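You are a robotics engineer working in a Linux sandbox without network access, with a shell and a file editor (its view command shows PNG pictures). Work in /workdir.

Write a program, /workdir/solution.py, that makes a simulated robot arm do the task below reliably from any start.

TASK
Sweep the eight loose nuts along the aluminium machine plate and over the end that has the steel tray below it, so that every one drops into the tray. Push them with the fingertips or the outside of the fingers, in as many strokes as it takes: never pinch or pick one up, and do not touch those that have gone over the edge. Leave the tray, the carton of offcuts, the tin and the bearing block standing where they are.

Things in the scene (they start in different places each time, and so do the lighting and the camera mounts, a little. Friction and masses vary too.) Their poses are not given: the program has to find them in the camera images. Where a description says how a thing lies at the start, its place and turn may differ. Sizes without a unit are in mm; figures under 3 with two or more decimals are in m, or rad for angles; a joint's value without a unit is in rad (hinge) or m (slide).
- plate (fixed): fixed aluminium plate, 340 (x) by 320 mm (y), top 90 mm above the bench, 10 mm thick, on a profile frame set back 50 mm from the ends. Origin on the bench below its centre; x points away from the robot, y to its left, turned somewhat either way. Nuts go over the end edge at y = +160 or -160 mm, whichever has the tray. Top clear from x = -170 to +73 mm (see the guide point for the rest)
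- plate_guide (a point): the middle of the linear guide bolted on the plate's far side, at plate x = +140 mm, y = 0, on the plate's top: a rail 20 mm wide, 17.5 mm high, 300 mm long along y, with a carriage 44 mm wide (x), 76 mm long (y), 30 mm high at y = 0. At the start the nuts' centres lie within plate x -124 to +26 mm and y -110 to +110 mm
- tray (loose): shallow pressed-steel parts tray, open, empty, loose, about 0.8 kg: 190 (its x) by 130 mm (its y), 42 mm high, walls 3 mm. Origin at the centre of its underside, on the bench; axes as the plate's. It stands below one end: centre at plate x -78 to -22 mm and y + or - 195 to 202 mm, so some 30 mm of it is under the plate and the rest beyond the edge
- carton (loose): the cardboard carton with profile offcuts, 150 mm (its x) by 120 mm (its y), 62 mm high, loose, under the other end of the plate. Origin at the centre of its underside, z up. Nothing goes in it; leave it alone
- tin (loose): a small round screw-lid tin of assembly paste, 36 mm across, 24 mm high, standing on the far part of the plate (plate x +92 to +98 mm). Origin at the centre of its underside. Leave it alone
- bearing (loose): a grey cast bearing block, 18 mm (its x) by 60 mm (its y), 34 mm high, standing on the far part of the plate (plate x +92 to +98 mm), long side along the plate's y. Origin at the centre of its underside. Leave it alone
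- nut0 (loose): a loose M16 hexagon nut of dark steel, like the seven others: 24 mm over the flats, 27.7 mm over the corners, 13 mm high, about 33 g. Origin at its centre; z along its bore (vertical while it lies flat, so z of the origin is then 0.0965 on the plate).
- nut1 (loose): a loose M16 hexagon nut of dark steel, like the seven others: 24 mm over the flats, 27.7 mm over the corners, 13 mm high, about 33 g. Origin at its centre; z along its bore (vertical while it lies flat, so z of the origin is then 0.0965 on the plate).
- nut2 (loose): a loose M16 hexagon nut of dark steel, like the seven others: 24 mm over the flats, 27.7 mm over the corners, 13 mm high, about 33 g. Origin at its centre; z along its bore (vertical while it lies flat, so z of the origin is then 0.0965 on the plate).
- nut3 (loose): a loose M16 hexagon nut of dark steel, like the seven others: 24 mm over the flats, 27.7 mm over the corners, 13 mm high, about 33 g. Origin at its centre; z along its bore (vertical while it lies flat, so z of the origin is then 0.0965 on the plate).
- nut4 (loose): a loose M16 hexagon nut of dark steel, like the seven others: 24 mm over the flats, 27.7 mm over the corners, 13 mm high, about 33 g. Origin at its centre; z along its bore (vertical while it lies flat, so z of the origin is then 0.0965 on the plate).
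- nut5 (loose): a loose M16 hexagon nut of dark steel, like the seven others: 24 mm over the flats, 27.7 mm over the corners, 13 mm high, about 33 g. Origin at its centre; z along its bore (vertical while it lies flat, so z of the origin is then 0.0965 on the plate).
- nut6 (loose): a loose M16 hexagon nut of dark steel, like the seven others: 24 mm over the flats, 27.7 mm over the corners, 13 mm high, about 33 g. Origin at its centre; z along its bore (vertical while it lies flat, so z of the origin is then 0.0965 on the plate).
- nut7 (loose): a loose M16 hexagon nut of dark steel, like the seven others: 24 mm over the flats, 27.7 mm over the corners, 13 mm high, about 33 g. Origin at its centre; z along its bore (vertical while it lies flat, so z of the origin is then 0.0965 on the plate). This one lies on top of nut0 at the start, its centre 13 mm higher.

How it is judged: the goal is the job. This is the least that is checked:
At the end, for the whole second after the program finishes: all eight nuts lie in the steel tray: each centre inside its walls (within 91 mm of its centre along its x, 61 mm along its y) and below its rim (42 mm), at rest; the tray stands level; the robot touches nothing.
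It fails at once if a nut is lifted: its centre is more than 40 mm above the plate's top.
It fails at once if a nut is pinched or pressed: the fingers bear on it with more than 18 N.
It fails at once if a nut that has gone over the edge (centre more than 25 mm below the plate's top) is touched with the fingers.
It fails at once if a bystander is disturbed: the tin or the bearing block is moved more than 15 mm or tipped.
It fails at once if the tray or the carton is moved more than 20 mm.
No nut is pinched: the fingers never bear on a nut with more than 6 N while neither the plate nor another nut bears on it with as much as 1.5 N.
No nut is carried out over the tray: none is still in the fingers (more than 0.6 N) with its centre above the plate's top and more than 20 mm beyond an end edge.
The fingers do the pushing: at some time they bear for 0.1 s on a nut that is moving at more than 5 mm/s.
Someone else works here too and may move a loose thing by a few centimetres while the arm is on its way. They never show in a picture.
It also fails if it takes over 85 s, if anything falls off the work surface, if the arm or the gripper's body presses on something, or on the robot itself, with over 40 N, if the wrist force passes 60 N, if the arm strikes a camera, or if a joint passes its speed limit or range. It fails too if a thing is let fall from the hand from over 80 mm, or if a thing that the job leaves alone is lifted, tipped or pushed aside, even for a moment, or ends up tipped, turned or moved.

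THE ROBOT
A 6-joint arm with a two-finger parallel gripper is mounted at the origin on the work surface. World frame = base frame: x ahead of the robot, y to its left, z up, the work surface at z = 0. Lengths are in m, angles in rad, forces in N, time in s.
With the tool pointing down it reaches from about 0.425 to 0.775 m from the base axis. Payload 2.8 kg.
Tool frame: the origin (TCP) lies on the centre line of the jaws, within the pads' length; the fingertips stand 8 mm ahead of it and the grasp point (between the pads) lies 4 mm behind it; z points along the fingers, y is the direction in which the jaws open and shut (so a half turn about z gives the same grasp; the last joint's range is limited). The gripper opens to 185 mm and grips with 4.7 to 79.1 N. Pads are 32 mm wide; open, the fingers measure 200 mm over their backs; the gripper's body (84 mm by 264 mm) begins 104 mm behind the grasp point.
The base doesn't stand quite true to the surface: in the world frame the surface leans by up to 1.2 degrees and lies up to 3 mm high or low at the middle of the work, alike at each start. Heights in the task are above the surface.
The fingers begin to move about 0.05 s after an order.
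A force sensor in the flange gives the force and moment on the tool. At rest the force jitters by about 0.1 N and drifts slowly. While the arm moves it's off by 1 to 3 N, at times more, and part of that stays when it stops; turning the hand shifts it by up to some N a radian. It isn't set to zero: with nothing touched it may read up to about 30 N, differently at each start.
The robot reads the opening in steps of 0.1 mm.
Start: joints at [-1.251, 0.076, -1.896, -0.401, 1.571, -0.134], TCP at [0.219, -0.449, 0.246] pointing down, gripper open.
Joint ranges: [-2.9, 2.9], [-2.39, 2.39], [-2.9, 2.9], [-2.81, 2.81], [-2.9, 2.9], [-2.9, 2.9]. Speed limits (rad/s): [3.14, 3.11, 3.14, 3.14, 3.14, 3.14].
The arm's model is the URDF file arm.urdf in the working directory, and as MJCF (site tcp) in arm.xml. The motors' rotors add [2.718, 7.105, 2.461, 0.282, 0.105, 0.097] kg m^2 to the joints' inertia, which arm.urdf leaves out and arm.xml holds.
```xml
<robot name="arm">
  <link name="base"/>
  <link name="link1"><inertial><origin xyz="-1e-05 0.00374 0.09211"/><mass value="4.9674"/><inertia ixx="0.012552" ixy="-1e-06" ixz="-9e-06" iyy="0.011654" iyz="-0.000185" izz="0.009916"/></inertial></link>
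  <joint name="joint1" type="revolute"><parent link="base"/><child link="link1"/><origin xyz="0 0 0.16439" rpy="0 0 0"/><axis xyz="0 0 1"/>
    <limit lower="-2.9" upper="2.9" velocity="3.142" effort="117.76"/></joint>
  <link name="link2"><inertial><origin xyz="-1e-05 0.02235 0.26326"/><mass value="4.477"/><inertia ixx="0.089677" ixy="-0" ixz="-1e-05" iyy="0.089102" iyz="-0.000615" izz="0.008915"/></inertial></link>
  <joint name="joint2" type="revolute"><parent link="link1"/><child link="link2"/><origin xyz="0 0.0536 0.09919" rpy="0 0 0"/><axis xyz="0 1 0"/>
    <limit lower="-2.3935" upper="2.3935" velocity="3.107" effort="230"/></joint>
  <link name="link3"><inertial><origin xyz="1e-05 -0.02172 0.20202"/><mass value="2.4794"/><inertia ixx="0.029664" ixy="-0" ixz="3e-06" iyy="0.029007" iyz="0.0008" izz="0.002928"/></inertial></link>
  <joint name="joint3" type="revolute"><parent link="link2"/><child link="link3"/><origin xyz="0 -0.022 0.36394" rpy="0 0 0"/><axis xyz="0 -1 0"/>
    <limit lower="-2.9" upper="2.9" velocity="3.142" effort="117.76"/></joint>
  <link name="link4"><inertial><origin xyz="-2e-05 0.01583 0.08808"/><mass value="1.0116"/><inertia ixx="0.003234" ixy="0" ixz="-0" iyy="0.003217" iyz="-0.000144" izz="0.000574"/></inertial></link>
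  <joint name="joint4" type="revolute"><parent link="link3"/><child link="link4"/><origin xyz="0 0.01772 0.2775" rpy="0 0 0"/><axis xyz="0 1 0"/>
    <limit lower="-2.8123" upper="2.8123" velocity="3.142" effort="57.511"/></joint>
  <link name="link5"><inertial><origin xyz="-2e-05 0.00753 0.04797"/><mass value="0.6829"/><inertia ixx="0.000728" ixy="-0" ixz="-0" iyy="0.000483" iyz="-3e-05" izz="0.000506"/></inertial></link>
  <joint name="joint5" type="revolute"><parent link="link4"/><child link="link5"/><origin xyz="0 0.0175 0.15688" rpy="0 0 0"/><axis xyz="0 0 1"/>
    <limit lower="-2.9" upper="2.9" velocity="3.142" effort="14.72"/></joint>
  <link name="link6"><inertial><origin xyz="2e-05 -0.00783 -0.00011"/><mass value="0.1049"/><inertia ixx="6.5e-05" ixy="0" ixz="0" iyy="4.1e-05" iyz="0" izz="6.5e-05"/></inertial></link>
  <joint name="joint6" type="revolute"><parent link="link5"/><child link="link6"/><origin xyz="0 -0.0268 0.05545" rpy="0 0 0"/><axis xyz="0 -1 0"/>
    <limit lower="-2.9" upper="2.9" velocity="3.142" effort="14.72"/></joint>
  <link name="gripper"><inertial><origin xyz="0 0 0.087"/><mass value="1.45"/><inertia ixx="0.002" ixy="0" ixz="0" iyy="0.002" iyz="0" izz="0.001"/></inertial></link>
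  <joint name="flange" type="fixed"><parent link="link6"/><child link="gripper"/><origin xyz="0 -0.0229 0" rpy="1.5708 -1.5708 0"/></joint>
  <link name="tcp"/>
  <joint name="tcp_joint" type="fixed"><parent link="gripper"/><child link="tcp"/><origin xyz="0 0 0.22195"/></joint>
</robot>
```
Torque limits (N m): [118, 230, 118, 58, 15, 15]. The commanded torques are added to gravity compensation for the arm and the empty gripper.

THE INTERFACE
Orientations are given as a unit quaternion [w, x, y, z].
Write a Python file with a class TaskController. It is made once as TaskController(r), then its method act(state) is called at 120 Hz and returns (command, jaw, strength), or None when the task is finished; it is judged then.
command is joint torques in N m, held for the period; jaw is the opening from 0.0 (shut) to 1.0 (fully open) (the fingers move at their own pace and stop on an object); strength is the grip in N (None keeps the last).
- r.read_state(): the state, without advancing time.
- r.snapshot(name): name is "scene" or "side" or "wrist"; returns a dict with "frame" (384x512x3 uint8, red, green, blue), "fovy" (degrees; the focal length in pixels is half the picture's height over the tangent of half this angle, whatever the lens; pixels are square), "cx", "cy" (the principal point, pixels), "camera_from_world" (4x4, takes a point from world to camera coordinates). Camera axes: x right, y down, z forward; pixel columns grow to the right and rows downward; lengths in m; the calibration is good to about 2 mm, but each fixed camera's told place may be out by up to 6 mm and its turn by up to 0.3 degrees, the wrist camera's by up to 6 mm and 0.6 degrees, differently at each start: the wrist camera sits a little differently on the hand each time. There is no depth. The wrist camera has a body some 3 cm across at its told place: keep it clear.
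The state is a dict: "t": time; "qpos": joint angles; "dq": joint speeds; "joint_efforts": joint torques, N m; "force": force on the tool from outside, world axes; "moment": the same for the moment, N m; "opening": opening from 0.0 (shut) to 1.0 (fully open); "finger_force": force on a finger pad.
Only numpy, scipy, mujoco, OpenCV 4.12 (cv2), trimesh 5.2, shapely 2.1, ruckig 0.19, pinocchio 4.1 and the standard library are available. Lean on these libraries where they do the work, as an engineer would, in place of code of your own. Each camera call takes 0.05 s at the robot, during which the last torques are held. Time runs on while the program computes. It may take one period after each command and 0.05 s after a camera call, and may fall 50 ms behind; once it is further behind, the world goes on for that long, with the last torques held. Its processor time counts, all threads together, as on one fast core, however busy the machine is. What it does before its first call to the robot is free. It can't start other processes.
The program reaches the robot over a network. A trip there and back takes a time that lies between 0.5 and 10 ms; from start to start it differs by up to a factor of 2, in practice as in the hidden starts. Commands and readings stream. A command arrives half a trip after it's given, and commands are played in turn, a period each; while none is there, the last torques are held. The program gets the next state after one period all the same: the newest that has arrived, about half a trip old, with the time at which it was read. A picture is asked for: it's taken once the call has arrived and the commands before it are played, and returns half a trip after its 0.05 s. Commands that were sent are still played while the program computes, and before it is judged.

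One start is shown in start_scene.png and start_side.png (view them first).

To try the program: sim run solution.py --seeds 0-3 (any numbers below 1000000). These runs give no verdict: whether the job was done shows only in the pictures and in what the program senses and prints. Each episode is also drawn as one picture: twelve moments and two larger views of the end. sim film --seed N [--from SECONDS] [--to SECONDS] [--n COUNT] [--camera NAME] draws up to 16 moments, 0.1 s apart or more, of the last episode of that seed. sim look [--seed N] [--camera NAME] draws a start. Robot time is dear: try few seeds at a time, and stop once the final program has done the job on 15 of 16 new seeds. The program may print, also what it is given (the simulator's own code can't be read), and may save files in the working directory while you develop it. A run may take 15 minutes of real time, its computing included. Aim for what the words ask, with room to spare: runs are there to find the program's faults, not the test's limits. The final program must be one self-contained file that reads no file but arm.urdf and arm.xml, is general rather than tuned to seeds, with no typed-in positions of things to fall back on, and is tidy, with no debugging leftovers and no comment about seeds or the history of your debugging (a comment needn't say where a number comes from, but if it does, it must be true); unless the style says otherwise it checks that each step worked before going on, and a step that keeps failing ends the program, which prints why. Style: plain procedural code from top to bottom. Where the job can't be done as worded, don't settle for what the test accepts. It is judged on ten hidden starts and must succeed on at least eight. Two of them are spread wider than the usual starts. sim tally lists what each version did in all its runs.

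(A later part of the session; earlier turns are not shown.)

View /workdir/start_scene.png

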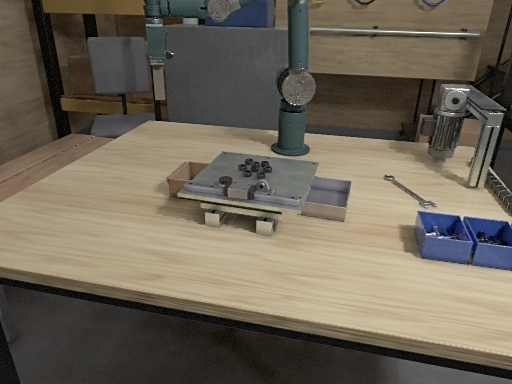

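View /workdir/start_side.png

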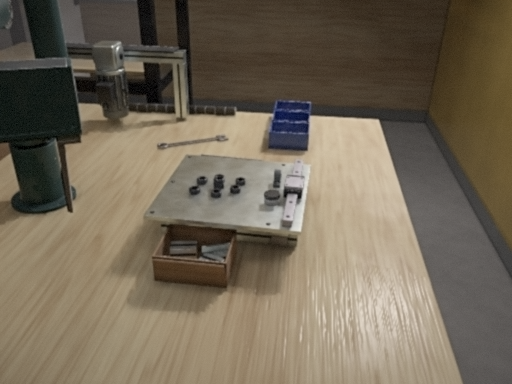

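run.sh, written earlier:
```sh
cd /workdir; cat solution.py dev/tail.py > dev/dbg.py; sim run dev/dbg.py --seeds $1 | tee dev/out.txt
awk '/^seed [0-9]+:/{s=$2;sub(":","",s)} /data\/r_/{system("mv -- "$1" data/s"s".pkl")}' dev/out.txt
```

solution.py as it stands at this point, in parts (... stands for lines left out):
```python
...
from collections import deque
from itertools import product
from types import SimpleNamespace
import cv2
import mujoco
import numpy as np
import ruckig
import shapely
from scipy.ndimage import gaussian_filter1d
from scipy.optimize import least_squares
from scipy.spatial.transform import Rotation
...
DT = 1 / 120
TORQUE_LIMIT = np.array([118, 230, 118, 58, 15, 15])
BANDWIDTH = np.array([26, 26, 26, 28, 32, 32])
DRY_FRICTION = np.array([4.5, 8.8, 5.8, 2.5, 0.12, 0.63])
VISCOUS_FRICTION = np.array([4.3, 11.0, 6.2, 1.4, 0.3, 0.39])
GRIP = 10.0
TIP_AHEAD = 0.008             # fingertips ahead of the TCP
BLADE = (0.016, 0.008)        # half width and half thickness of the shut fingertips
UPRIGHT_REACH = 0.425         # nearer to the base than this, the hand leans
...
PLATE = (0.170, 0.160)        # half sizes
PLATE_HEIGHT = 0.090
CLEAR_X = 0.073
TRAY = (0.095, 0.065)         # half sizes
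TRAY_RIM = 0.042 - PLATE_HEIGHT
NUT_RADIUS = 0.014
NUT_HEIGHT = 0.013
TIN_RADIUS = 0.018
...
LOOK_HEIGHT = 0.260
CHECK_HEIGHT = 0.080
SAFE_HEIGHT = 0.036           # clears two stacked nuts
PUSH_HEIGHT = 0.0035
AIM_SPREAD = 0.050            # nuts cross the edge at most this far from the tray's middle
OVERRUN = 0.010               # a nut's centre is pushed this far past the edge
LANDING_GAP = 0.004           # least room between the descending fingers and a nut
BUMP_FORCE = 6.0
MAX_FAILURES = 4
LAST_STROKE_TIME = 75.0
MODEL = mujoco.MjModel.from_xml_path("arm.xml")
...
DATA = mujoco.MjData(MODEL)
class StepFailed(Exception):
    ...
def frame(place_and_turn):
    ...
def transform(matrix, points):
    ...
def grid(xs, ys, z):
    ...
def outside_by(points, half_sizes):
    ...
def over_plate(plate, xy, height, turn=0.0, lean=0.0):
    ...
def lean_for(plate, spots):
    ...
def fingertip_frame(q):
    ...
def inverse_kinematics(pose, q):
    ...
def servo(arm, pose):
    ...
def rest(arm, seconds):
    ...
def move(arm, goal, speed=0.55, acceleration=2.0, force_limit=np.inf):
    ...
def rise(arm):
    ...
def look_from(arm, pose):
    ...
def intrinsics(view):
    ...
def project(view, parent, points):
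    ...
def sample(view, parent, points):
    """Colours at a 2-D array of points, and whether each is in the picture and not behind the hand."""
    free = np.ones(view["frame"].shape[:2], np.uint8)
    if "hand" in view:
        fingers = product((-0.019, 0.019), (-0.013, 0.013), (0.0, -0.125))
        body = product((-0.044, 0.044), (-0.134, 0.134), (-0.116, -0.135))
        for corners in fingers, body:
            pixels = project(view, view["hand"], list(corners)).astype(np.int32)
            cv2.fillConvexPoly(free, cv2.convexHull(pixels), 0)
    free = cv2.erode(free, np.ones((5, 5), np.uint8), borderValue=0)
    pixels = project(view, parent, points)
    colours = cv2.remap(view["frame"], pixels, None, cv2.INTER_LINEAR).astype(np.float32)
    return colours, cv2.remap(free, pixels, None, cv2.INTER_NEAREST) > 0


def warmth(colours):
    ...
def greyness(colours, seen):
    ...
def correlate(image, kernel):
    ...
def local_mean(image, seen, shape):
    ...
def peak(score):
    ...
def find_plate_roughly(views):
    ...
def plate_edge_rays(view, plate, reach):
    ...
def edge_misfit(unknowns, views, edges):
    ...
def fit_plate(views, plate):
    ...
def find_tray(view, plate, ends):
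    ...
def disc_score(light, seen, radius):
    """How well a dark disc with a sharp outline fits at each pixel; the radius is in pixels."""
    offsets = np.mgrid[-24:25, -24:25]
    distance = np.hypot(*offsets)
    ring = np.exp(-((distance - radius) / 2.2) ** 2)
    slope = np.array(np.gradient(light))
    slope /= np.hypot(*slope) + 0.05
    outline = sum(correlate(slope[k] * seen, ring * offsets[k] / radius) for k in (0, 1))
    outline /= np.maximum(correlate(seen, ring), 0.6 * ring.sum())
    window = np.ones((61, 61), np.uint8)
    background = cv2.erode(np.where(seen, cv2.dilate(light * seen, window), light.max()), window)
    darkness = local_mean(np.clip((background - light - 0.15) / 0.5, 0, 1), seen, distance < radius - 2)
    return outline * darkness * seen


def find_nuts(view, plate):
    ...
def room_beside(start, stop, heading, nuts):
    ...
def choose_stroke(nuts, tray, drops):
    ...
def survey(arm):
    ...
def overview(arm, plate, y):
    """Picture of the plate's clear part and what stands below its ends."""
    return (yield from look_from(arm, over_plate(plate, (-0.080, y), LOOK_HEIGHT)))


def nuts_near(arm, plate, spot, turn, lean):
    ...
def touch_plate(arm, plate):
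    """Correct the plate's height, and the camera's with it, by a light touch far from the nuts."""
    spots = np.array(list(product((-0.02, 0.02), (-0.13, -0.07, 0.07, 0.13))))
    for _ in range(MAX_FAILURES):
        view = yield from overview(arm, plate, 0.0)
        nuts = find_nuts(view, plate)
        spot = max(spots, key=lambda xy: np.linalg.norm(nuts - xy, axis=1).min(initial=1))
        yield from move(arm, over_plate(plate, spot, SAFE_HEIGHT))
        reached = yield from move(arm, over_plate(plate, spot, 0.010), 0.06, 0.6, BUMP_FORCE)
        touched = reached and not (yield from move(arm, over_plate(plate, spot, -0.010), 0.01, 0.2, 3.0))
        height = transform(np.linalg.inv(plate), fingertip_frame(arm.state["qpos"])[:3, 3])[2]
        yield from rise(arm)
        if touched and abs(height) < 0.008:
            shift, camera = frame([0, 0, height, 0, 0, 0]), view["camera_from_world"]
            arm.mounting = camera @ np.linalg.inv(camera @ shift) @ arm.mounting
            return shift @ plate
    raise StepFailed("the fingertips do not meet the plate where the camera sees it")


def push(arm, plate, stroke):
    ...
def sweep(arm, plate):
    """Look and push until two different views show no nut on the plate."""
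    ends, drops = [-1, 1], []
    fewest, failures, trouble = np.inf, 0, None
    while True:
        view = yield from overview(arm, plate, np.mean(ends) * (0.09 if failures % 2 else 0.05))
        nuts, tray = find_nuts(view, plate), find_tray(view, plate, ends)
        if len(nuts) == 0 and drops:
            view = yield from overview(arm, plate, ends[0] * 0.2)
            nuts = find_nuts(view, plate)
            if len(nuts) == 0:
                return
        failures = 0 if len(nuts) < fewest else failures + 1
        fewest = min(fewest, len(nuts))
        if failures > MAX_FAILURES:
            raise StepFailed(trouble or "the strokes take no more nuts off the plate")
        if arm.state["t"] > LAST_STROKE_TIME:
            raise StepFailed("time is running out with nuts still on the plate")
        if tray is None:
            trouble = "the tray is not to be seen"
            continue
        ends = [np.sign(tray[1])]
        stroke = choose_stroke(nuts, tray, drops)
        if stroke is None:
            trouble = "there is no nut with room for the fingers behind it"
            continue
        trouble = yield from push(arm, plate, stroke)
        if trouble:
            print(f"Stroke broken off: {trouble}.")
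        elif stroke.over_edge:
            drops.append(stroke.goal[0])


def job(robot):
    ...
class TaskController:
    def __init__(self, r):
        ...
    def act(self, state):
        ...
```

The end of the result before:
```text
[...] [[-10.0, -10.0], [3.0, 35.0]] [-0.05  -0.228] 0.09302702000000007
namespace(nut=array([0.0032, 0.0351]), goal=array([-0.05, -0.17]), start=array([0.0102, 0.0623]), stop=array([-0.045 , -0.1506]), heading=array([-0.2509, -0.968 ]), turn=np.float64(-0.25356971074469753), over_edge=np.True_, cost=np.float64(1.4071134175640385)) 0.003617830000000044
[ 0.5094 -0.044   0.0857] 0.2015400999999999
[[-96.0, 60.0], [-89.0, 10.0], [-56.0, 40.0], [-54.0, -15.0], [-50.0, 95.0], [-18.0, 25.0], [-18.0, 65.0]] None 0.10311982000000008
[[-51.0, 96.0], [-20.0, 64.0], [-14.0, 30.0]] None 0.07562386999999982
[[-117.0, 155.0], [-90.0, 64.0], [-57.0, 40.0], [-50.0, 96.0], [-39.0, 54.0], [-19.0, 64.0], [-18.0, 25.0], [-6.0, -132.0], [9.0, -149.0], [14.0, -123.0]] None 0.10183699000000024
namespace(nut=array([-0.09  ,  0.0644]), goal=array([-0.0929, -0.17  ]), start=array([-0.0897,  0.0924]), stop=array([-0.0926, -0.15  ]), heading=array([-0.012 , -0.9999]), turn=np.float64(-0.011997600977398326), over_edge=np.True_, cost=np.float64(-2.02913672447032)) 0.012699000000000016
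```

```bash
cd /workdir; cat > dev/t.py <<'E'
import sys;sys.path.insert(0,'.')
import pickle,time,numpy as np,solution as S,cv2
rows=[]
for f,ix,js in(('old0',[3,4,5],[3,6,7]),('old11',[2,3,4],[6,7])):
    P=pickle.load(open(f'data/{f}.pk','rb'))[0]
    for p in P[2:]: p['hand']=p['T']@S.frame([0,0,.008,0,0,0])
    r=S.find_plate_roughly(P[:2]);pl,m=S.fit_plate([P[i] for i in ix],r)
    for j in js:
        p=P[j];v=dict(p,camera_from_world=m@p['camera_from_world']);n=S.find_nuts(v,pl)
        pts=S.grid(np.arange(-.13,.03,.001),np.arange(-.05,.125,.001),0.)
        c,seen=S.sample(v,pl,pts);light=np.log(cv2.GaussianBlur(c.mean(-1),(0,0),.8)+8);sc=S.disc_score(light,seen,13.4)
        im=np.vstack([c[...,::-1]*(.5+.5*seen[...,None]),np.repeat(np.clip(sc*300,0,255)[...,None],3,2)]).astype(np.uint8);im=cv2.resize(im,None,fx=2,fy=2)
        for q in n: cv2.circle(im,(int((q[1]+.05)*2e3),int((q[0]+.13)*2e3)),26,(0,0,255))
        rows.append(im);print(sc.max())
cv2.imwrite('dev/m.png',np.hstack(rows))
E
python dev/t.py
```

View /workdir/dev/m.png

```text
0.7148760557174683
0.6791015267372131
0.70910701121329
0.6925070828761414
0.6453087688447946
```

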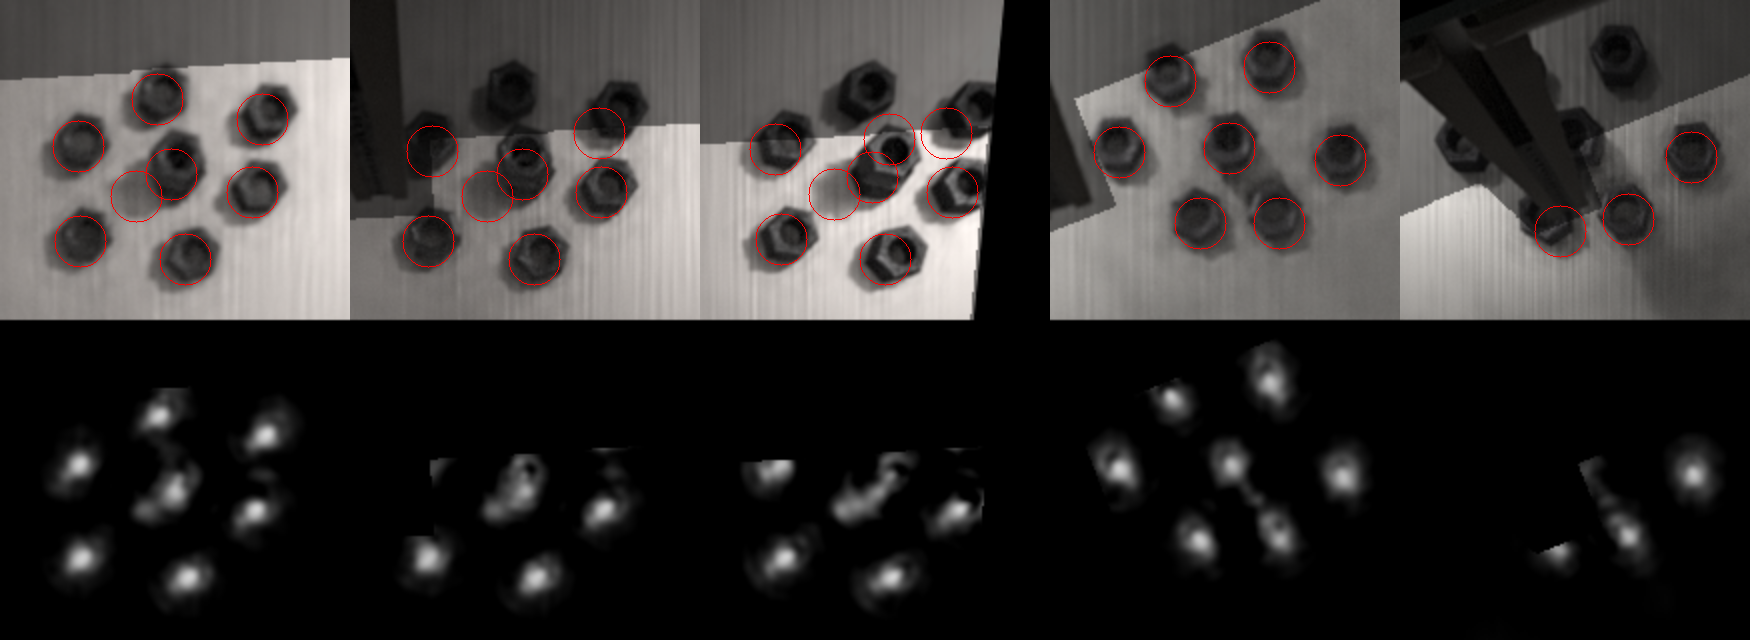

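```bash
cd /workdir; python - <<'E'
s=open('solution.py').read()
s=s.replace("body = product((-0.044, 0.044), (-0.134, 0.134), (-0.116, -0.135))","body = product((-0.025, 0.025), (-0.134, 0.134), (-0.116,))")
s=s.replace("""    darkness = local_mean(np.clip((background - light - 0.15) / 0.5, 0, 1), seen, distance < radius - 2)
""","""    darkest = cv2.erode(cv2.GaussianBlur(np.where(seen, light, background), (0, 0), 5), window)
    depth = (background - light) / np.maximum(background - darkest, 0.5)
    darkness = local_mean(np.clip((depth - 0.45) / 0.3, 0, 1), seen, distance < radius - 2)
""")
open('solution.py','w').write(s)
E
python dev/t.py; bash dev/run.sh 0
```

View /workdir/dev/m.png

```text
0.6873536521880952
0.6714022859646421
0.6521096918652431
0.6483648546244152
0.6349095775432134
seed 0: ran (44.26 s, 0.17 s of it while the program computed)
  peaks (forces smoothed over 0.04 s; joint_speed as a share of its limit): {'wrist_N': 6.37, 'joint_speed': 0.75}
  printed:
    plate [522.1  79.8  86.9] -2.9305180136847517 normal [-13.2   2.9] rough err [-2.1 -4.8] mount [-1.8  3.   0.7]
    9.7 n=7 tray [ -52. -204.] nut [ 0.1 41.6] goal [ -59.1 -170. ] turn -0.27 cost 1.8 
    15.3 n=6 tray [ -54. -204.] nut [  -5.8 -101.1] goal [ -18.3 -170. ] turn -0.18 cost -2.7 moved [[-6.0, -101.0]]
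    19.9 n=5 tray [ -52. -204.] nut [-33.5  76.4] goal [ -52. -170.] turn -0.08 cost 3.6 
    25.6 n=3 tray [ -54. -204.] nut [-71.9 -36. ] goal [ -89.7 -170. ] turn -0.13 cost -2.7 moved [[-72.0, -36.0]]
    30.6 n=2 tray [ -54. -204.] nut [-70.9  81.3] goal [ -39.7 -170. ] turn 0.12 cost 1.5 
    36.4 n=1 tray [ -52. -204.] nut [-91.6  13.3] goal [-102. -170.] turn -0.06 cost -2.2 moved [[-92.0, 13.0]]
    Done: no nut is left on the plate.
    data/r_0.14346.pkl plate z 89.5329422256891
seed 0 drawn, picture: /workdir/pics/film_10_0.png
1 run
```

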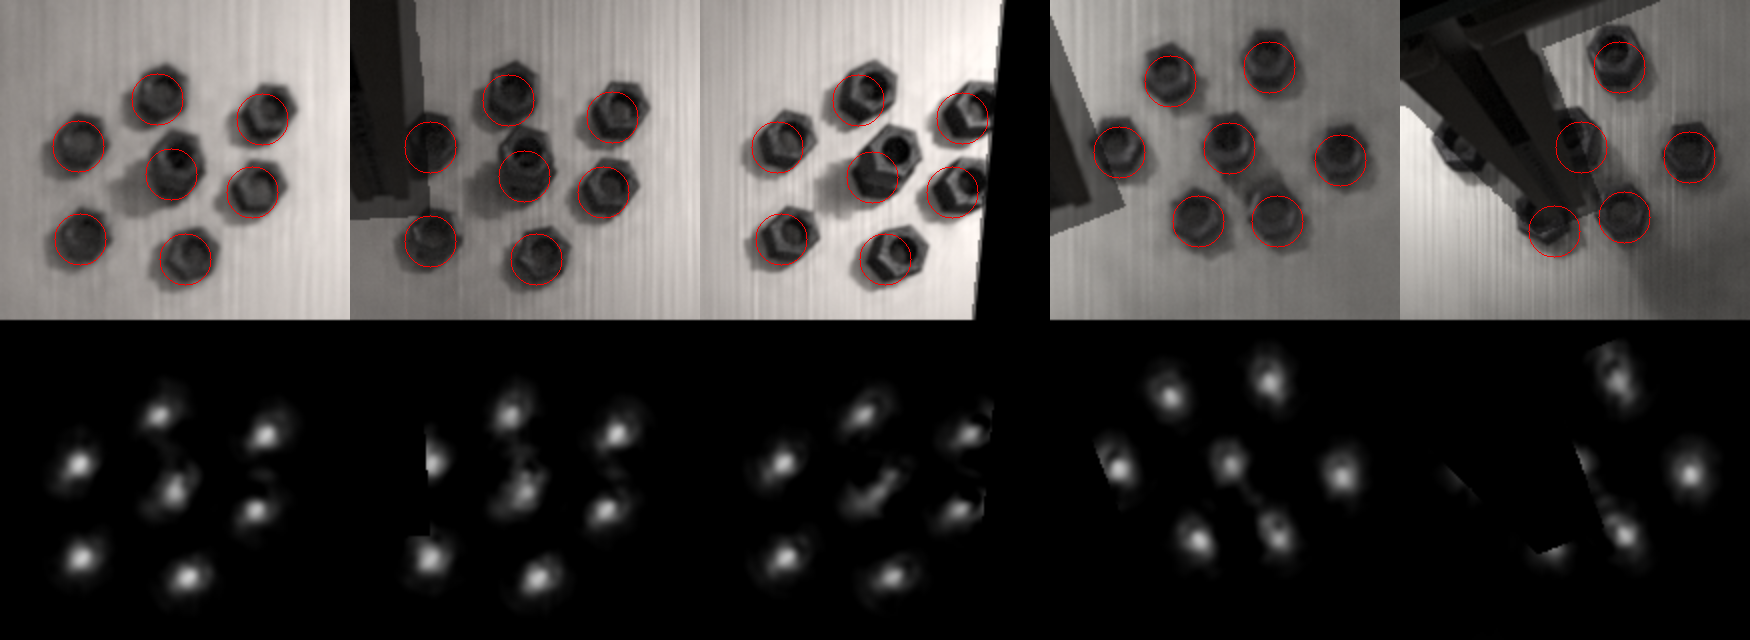

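```bash
cd /workdir; cat > dev/an.py <<'E'
import sys;sys.path.insert(0,'.')
import pickle,numpy as np,solution as S,cv2
np.set_printoptions(precision=1,suppress=True,linewidth=200)
def draw(v,pl,n,tray=None):
    im=v['frame'][...,::-1].copy()
    for q in n:
        a=np.linspace(0,6.28,20);cv2.polylines(im,[S.project(v,pl,np.c_[q[0]+.014*np.cos(a),q[1]+.014*np.sin(a),0*a]).round().astype(np.int32)],True,(0,0,255))
    if tray is not None: cv2.polylines(im,[S.project(v,pl,np.array([[tray[0]+a*.095,tray[1]+b*.065,S.TRAY_RIM] for a,b in((1,1),(1,-1),(-1,-1),(-1,1))])).round().astype(np.int32)],True,(0,255,0))
    return im
def tile(ims,w):
    ims=ims+[ims[0]*0]*(-len(ims)%w);return np.vstack([np.hstack(ims[i:i+w]) for i in range(0,len(ims),w)])
if __name__=='__main__':
  last=[]
  for s in sys.argv[1:]:
    R=pickle.load(open(f'data/s{s}.pkl','rb'));L=np.array(R['log']);pl=R['nuts'][-1][1];I=np.linalg.inv(pl)
    F=[I@S.fingertip_frame(q) for q in L[:,6:12]];tip=np.array([f[:3,3] for f in F]);low=tip[:,2]-np.array([.016*abs(f[2,0]) for f in F]);ref=S.transform(I,L[:,1:4])
    k=np.flatnonzero(ref[:,2]<.015);segs=np.split(k,np.flatnonzero(np.diff(k)>1)+1)
    print(s,'min h',np.array([low[g].min()*1e3 for g in segs]),'err',np.array([abs(tip-ref)[g].max()*1e3 for g in segs]).max().round(1),'dF',np.array([np.linalg.norm(L[g,12:15]-L[g-30,12:15],axis=1).max() for g in segs]),'q3 min %.2f'%L[:,8].min(),'rmin %.3f'%np.hypot(*L[k,1:3].T).min(),'q6 %.2f'%abs(L[:,11]).max())
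    tr={id(v):t for v,_,_,t in R['tray']}
    ims=[draw(v,p,n,tr.get(id(v))) for v,p,n,t in R['nuts']];last+=[ims[1],ims[-1]]
  cv2.imwrite('dev/m.png',tile(ims if len(sys.argv)==2 else last,4))
E
python dev/an.py 0
```

View /workdir/dev/m.png

View /workdir/pics/film_10_0.png

```text
0 min h [-0.2  3.   2.9  2.9  2.9  2.9  2.9] err 1.4 dF [13.5  4.2  4.2  4.1  4.2  3.7  4.5] q3 min -2.44 rmin 0.418 q6 1.37
```

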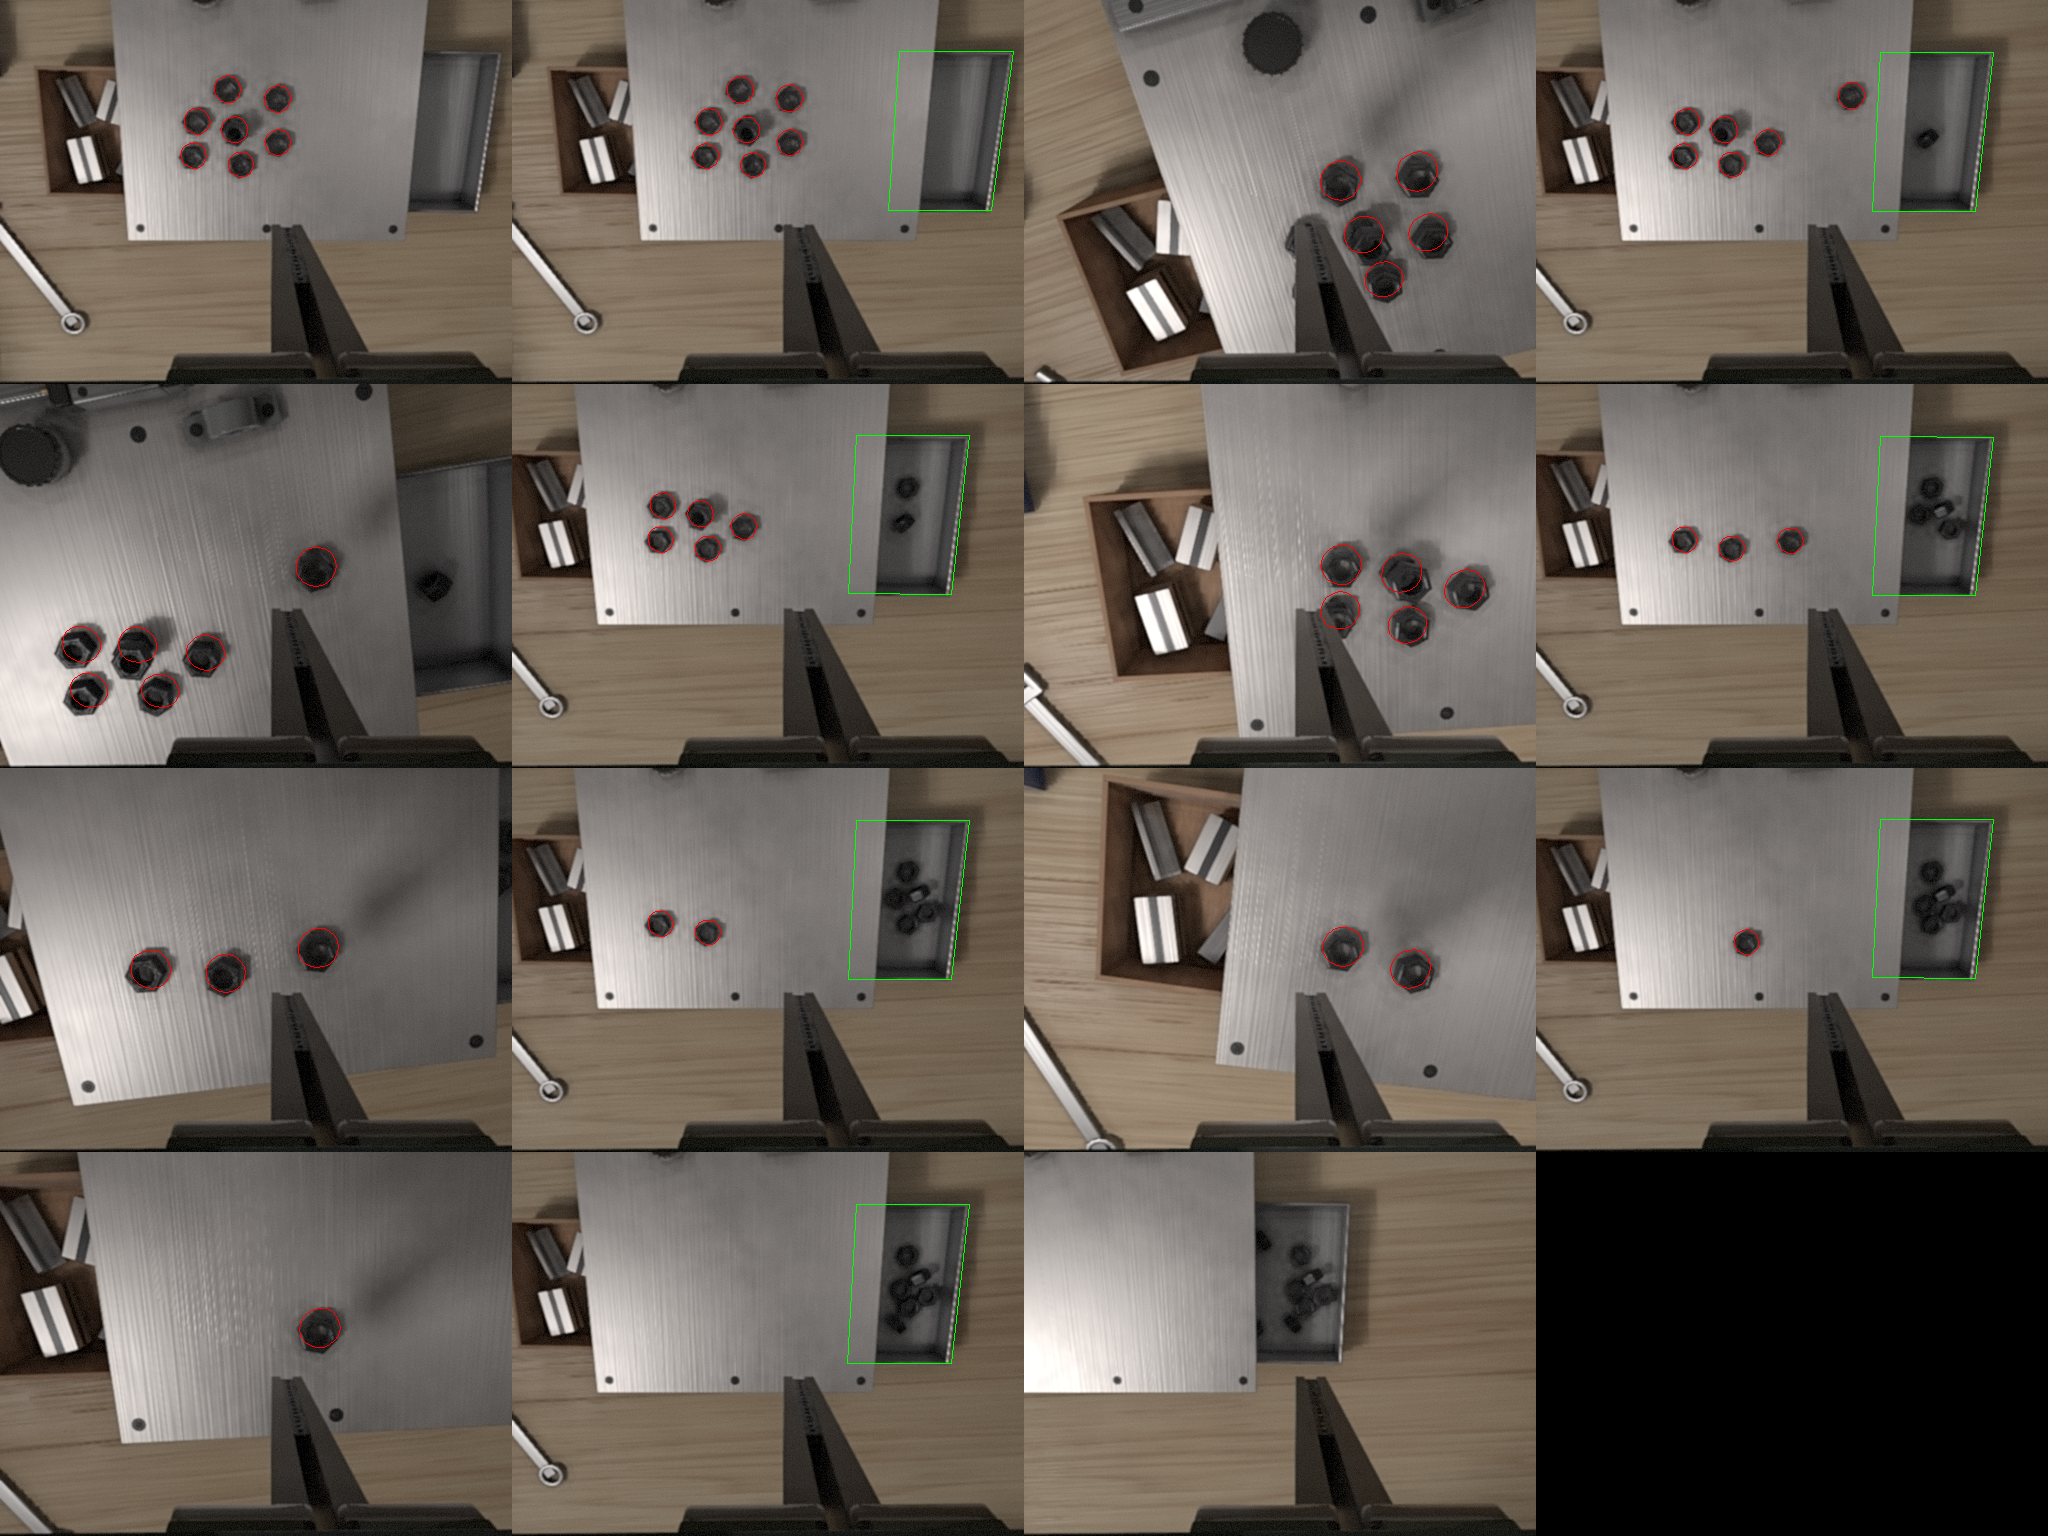

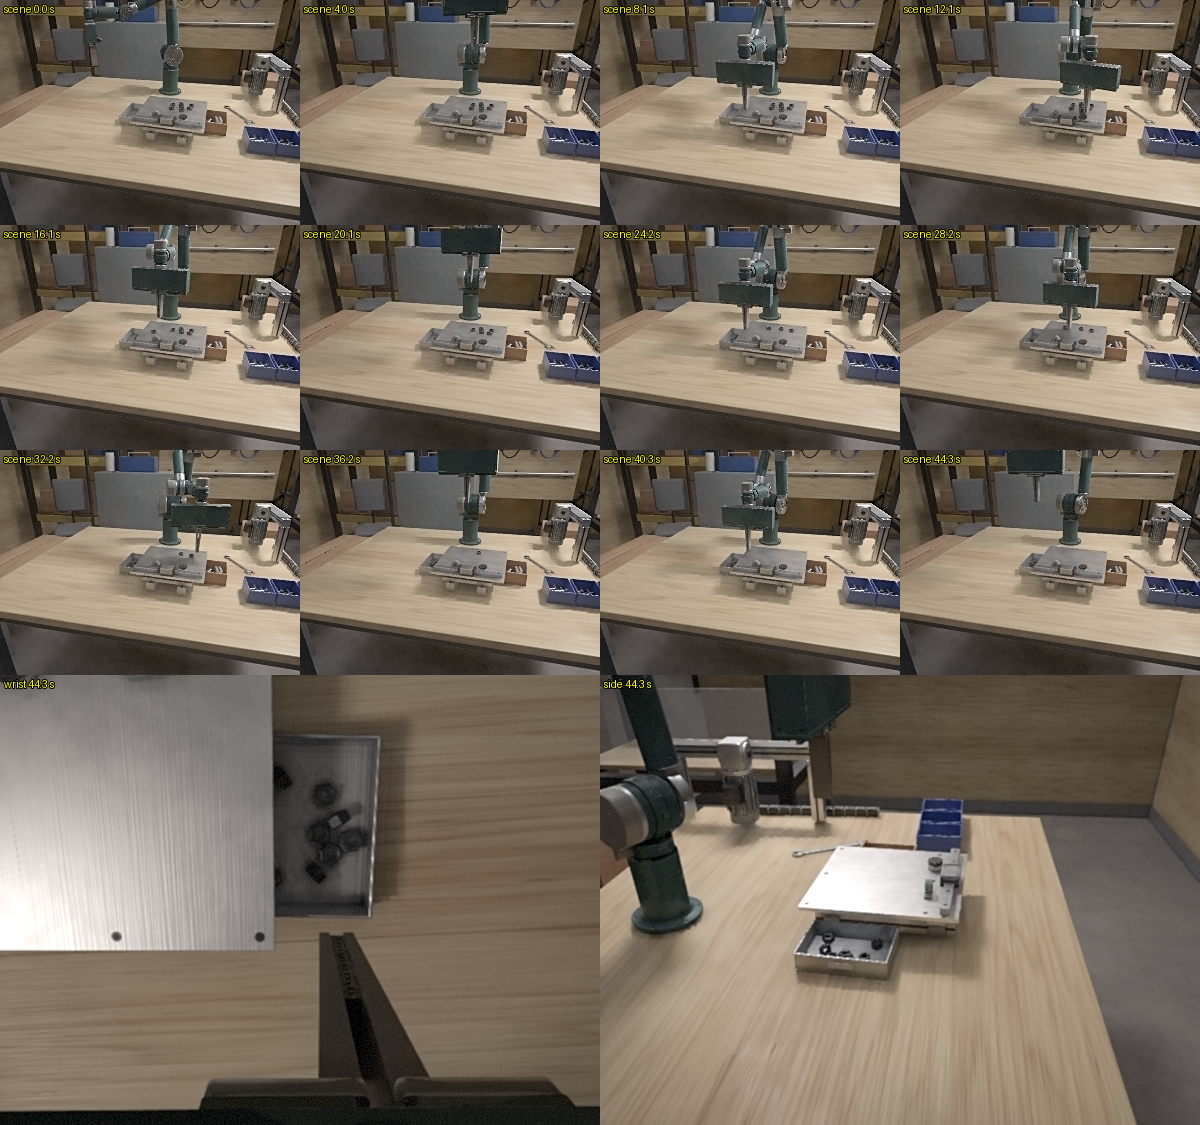

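```bash
cd /workdir; sed -i 's/ends\[0\] \* 0.2)/ends[0] * 0.26)/; s/(-0.080, y), LOOK/(-0.070, y), LOOK/; s/product((-0.02, 0.02), (-0.13/product((-0.04, 0.0), (-0.13/' solution.py; bash dev/run.sh 1,3,7,9,10,11; python dev/an.py 1 3 7 9 10 11
```

View /workdir/dev/m.png

```text
seed 1: ran (48.02 s, 0.38 s of it while the program computed)
  peaks (forces smoothed over 0.04 s; joint_speed as a share of its limit): {'wrist_N': 4.24, 'joint_speed': 0.74}
  printed:
    plate [519.5  90.2  86.3] 21.041100194216206 normal [-10.7  17.1] rough err [ 5.5 -0.2] mount [-0.2  2.5  0.6]
    9.9 n=7 tray [-76. 204.] nut [ 2.1 10. ] goal [-76. 170.] turn 0.45 cost -2.6 
    14.9 n=6 tray [-76. 204.] nut [-98.5 -17.9] goal [-54.6 170. ] turn -0.23 cost 1.0 
    20.3 n=5 tray [-76. 204.] nut [-62.  -45.5] goal [-118.9  170. ] turn 0.26 cost 2.3 moved [[-44.0, 73.0]]
    25.6 n=4 tray [-76. 204.] nut [-20.5 -38.6] goal [-76.  -78.6] turn -0.95 cost 9.0 moved [[-45.0, 7.0]]
    30.5 n=4 tray [-76. 204.] nut [-77.7 -75.1] goal [-97.4 170. ] turn 0.08 cost -2.6 moved [[-78.0, -75.0]]
    36.1 n=3 tray [-76. 204.] nut [-44.2   6.3] goal [-76. 170.] turn 0.19 cost 5.4 
    41.1 n=1 tray [-76. 204.] nut [-36.3 125.1] goal [-33.1 170. ] turn -0.07 cost -2.5 moved [[-36.0, 125.0]]
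    Done: no nut is left on the plate.
    data/r_0.16291.pkl plate z 88.13330336480884
seed 3: ran (43.56 s, 0.27 s of it while the program computed)
  peaks (forces smoothed over 0.04 s; joint_speed as a share of its limit): {'wrist_N': 5.29, 'joint_speed': 0.69}
  printed:
    plate [ 544.9 -129.5   91.7] -13.373587204576985 normal [-18.6  22.6] rough err [10.1 -0.5] mount [ 0.4 -1.5 -0.4]
    9.7 n=7 tray [-62. 204.] nut [-58.   -6.7] goal [-83.4 170. ] turn 0.14 cost 2.3 
    15.0 n=5 tray [-62. 204.] nut [-43.2 -63.2] goal [-97.7 170. ] turn 0.23 cost -2.4 
    20.8 n=4 tray [-62. 204.] nut [-88.6 -37.6] goal [-54.9 170. ] turn -0.16 cost 1.1 
    26.2 n=3 tray [-62. 204.] nut [-106.3   51.1] goal [-33.4 170. ] turn -0.55 cost -2.3 moved [[-106.0, 51.0]]
    30.9 n=2 tray [-62. 204.] nut [-17.6 -16.9] goal [-62. 170.] turn 0.23 cost 2.2 
    36.3 n=1 tray [-62. 204.] nut [-13.6  85.7] goal [-12. 170.] turn -0.02 cost -2.4 moved [[-14.0, 86.0]]
    Done: no nut is left on the plate.
    data/r_0.17017.pkl plate z 92.17073491147764
seed 7: ran (42.55 s, 0.38 s of it while the program computed)
  peaks (forces smoothed over 0.04 s; joint_speed as a share of its limit): {'wrist_N': 4.14, 'joint_speed': 0.71}
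  printed:
    plate [508.2  34.3  87.3] -11.76274915569742 normal [-7.5  8.8] rough err [-3.2  0.7] mount [-1.5 -1.2 -0.3]
    9.8 n=7 tray [-58. 198.] nut [-23.5  63.3] goal [-65.1 170. ] turn 0.37 cost -2.4 
    14.7 n=6 tray [-56. 198.] nut [-2.8  5.8] goal [-34.6 170. ] turn 0.19 cost -2.8 
    19.9 n=5 tray [-56. 198.] nut [-44.2 -13. ] goal [-20.3 170. ] turn -0.13 cost 1.6 
    25.2 n=4 tray [-56. 198.] nut [-66.9  54.1] goal [-106.  170.] turn 0.33 cost 4.3 moved [[-67.0, 54.0]]
    30.1 n=2 tray [-56. 198.] nut [-87.6   5.8] goal [ -6. 170.] turn -0.46 cost -1.9 
    35.1 n=1 tray [-56. 198.] nut [-105.4   47.2] goal [-84.6 170. ] turn -0.17 cost -2.5 
    Done: no nut is left on the plate.
    data/r_0.14819.pkl plate z 89.19619737105354
seed 9: ran (42.33 s, 0.22 s of it while the program computed)
  peaks (forces smoothed over 0.04 s; joint_speed as a share of its limit): {'wrist_N': 6.4, 'joint_speed': 0.71}
  printed:
    plate [562.8  16.3  90.1] 9.442620626786335 normal [-2.7 13.6] rough err [-7.8 -1.3] mount [1.8 5.2 1. ]
    9.9 n=7 tray [-70. 206.] nut [-92.5  11. ] goal [-70. 170.] turn -0.14 cost 0.0 
    15.2 n=6 tray [-70. 206.] nut [-47.1  -8. ] goal [-112.9  170. ] turn 0.35 cost 2.6 moved [[-25.0, 81.0], [-48.0, 99.0], [-44.0, 37.0]]
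    20.4 n=5 tray [-70. 206.] nut [-39.2  54.1] goal [-62.9 170. ] turn 0.20 cost 6.1 moved [[-39.0, 54.0]]
    25.2 n=3 tray [-70. 206.] nut [-17.6 105.4] goal [-27.1 170. ] turn 0.15 cost -2.6 moved [[-18.0, 105.0]]
    29.7 n=2 tray [-70. 206.] nut [-9.7 -1.1] goal [-112.9  170. ] turn 0.54 cost -1.8 
    34.8 n=1 tray [-70. 206.] nut [ 4.1 42.3] goal [-41.4 170. ] turn 0.34 cost -2.2 
    Done: no nut is left on the plate.
    data/r_0.11549.pkl plate z 89.6876910668124
seed 10: ran (29.67 s, 0.42 s of it while the program computed)
  peaks (forces smoothed over 0.04 s; joint_speed as a share of its limit): {'wrist_N': 9.74, 'joint_speed': 0.66}
  printed:
    plate [548.9 -44.6  84.2] -7.068350413418585 normal [-17.4   1.2] rough err [-3.9  4.6] mount [-2.6 -1.8 -0.5]
    9.4 n=7 tray [ -44. -202.] nut [  8.  -48.2] goal [ -22.6 -170. ] turn -0.25 cost -1.4 
    Stroke broken off: the fingers bumped into something.
    14.0 n=7 tray [ -46. -202.] nut [ -27.5 -156.3] goal [ -24.6 -170. ] turn 0.21 cost -2.9 moved [[-27.0, -156.0]]
    Stroke broken off: the fingers bumped into something.
    17.5 n=7 tray [ -46. -202.] nut [ -27.5 -156.9] goal [ -24.6 -170. ] turn 0.22 cost -2.9 
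    Stroke broken off: the fingers bumped into something.
    21.0 n=7 tray [ -46. -202.] nut [ -27.5 -156.3] goal [ -24.6 -170. ] turn 0.21 cost -2.9 
    Stroke broken off: the fingers bumped into something.
    24.4 n=7 tray [ -46. -202.] nut [ -27.5 -156.9] goal [ -24.6 -170. ] turn 0.22 cost -2.9 
    Stroke broken off: the fingers bumped into something.
    Stopped: the fingers bumped into something.
    data/r_0.16802.pkl plate z 88.34381562118746
seed 11: ran (43.34 s, 0.17 s of it while the program computed)
  peaks (forces smoothed over 0.04 s; joint_speed as a share of its limit): {'wrist_N': 5.46, 'joint_speed': 0.75}
  printed:
    plate [509.2 -44.3  84.6] -21.12378571152667 normal [-11.4  12.6] rough err [ 0.8 -0.7] mount [2.2 2.  0.4]
    9.2 n=7 tray [ -70. -206.] nut [-54.  -13.6] goal [ -55.7 -170. ] turn -0.01 cost -1.3 
    14.4 n=6 tray [ -70. -204.] nut [-96.5  59.7] goal [ -77.1 -170. ] turn 0.08 cost 0.6 
    20.0 n=4 tray [ -70. -204.] nut [-49.1  96.2] goal [ -91.4 -170. ] turn -0.16 cost 1.0 
    25.7 n=3 tray [ -70. -204.] nut [-44.2 -61.6] goal [ -34.3 -170. ] turn 0.09 cost -2.6 moved [[-44.0, -62.0]]
    30.4 n=2 tray [ -70. -204.] nut [-19.5  64.6] goal [ -62.9 -170. ] turn -0.18 cost 3.1 
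    35.9 n=1 tray [ -70. -204.] nut [ -6.7 -38.9] goal [ -20. -170.] turn -0.10 cost -2.3 moved [[-7.0, -39.0]]
    Done: no nut is left on the plate.
    data/r_0.13444.pkl plate z 89.99144105018026
seed 1 drawn, picture: /workdir/pics/film_16_1.png
seed 3 drawn, picture: /workdir/pics/film_16_3.png
seed 7 drawn, picture: /workdir/pics/film_16_7.png
seed 9 drawn, picture: /workdir/pics/film_16_9.png
seed 10 drawn, picture: /workdir/pics/film_16_10.png
seed 11 drawn, picture: /workdir/pics/film_16_11.png
6 run
1 min h [-0.1  3.2  2.9  3.2  3.   3.2  3.2  3.4] err 1.0 dF [10.   3.8  4.7  4.1  4.3  3.8  3.5  4.1] q3 min -2.45 rmin 0.406 q6 1.62
3 min h [-0.4  2.7  2.7  2.9  3.   2.6  3.1] err 1.6 dF [11.3  3.5  4.8  3.6  4.7  3.5  3.8] q3 min -2.39 rmin 0.440 q6 1.38
7 min h [-0.2  3.   3.3  3.3  3.3  3.3  3.3] err 1.3 dF [7.5 3.7 4.  3.6 3.  4.4 3.2] q3 min -2.45 rmin 0.408 q6 1.45
9 min h [-0.   2.9  3.1  3.1  3.   3.2  3.2] err 1.0 dF [13.4  3.7  4.2  4.   5.1  4.3  4.1] q3 min -2.34 rmin 0.458 q6 1.55
10 min h [-0.3  2.9  3.5  3.4  3.4  3.4] err 1.5 dF [13.2 19.9 12.7 16.  14.1 14.3] q3 min -2.10 rmin 0.527 q6 1.39
11 min h [-0.3  2.9  2.8  2.9  3.   3.   2.9] err 1.2 dF [13.2  3.7  4.3  3.4  4.4  4.7  4.2] q3 min -2.44 rmin 0.403 q6 1.45
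```

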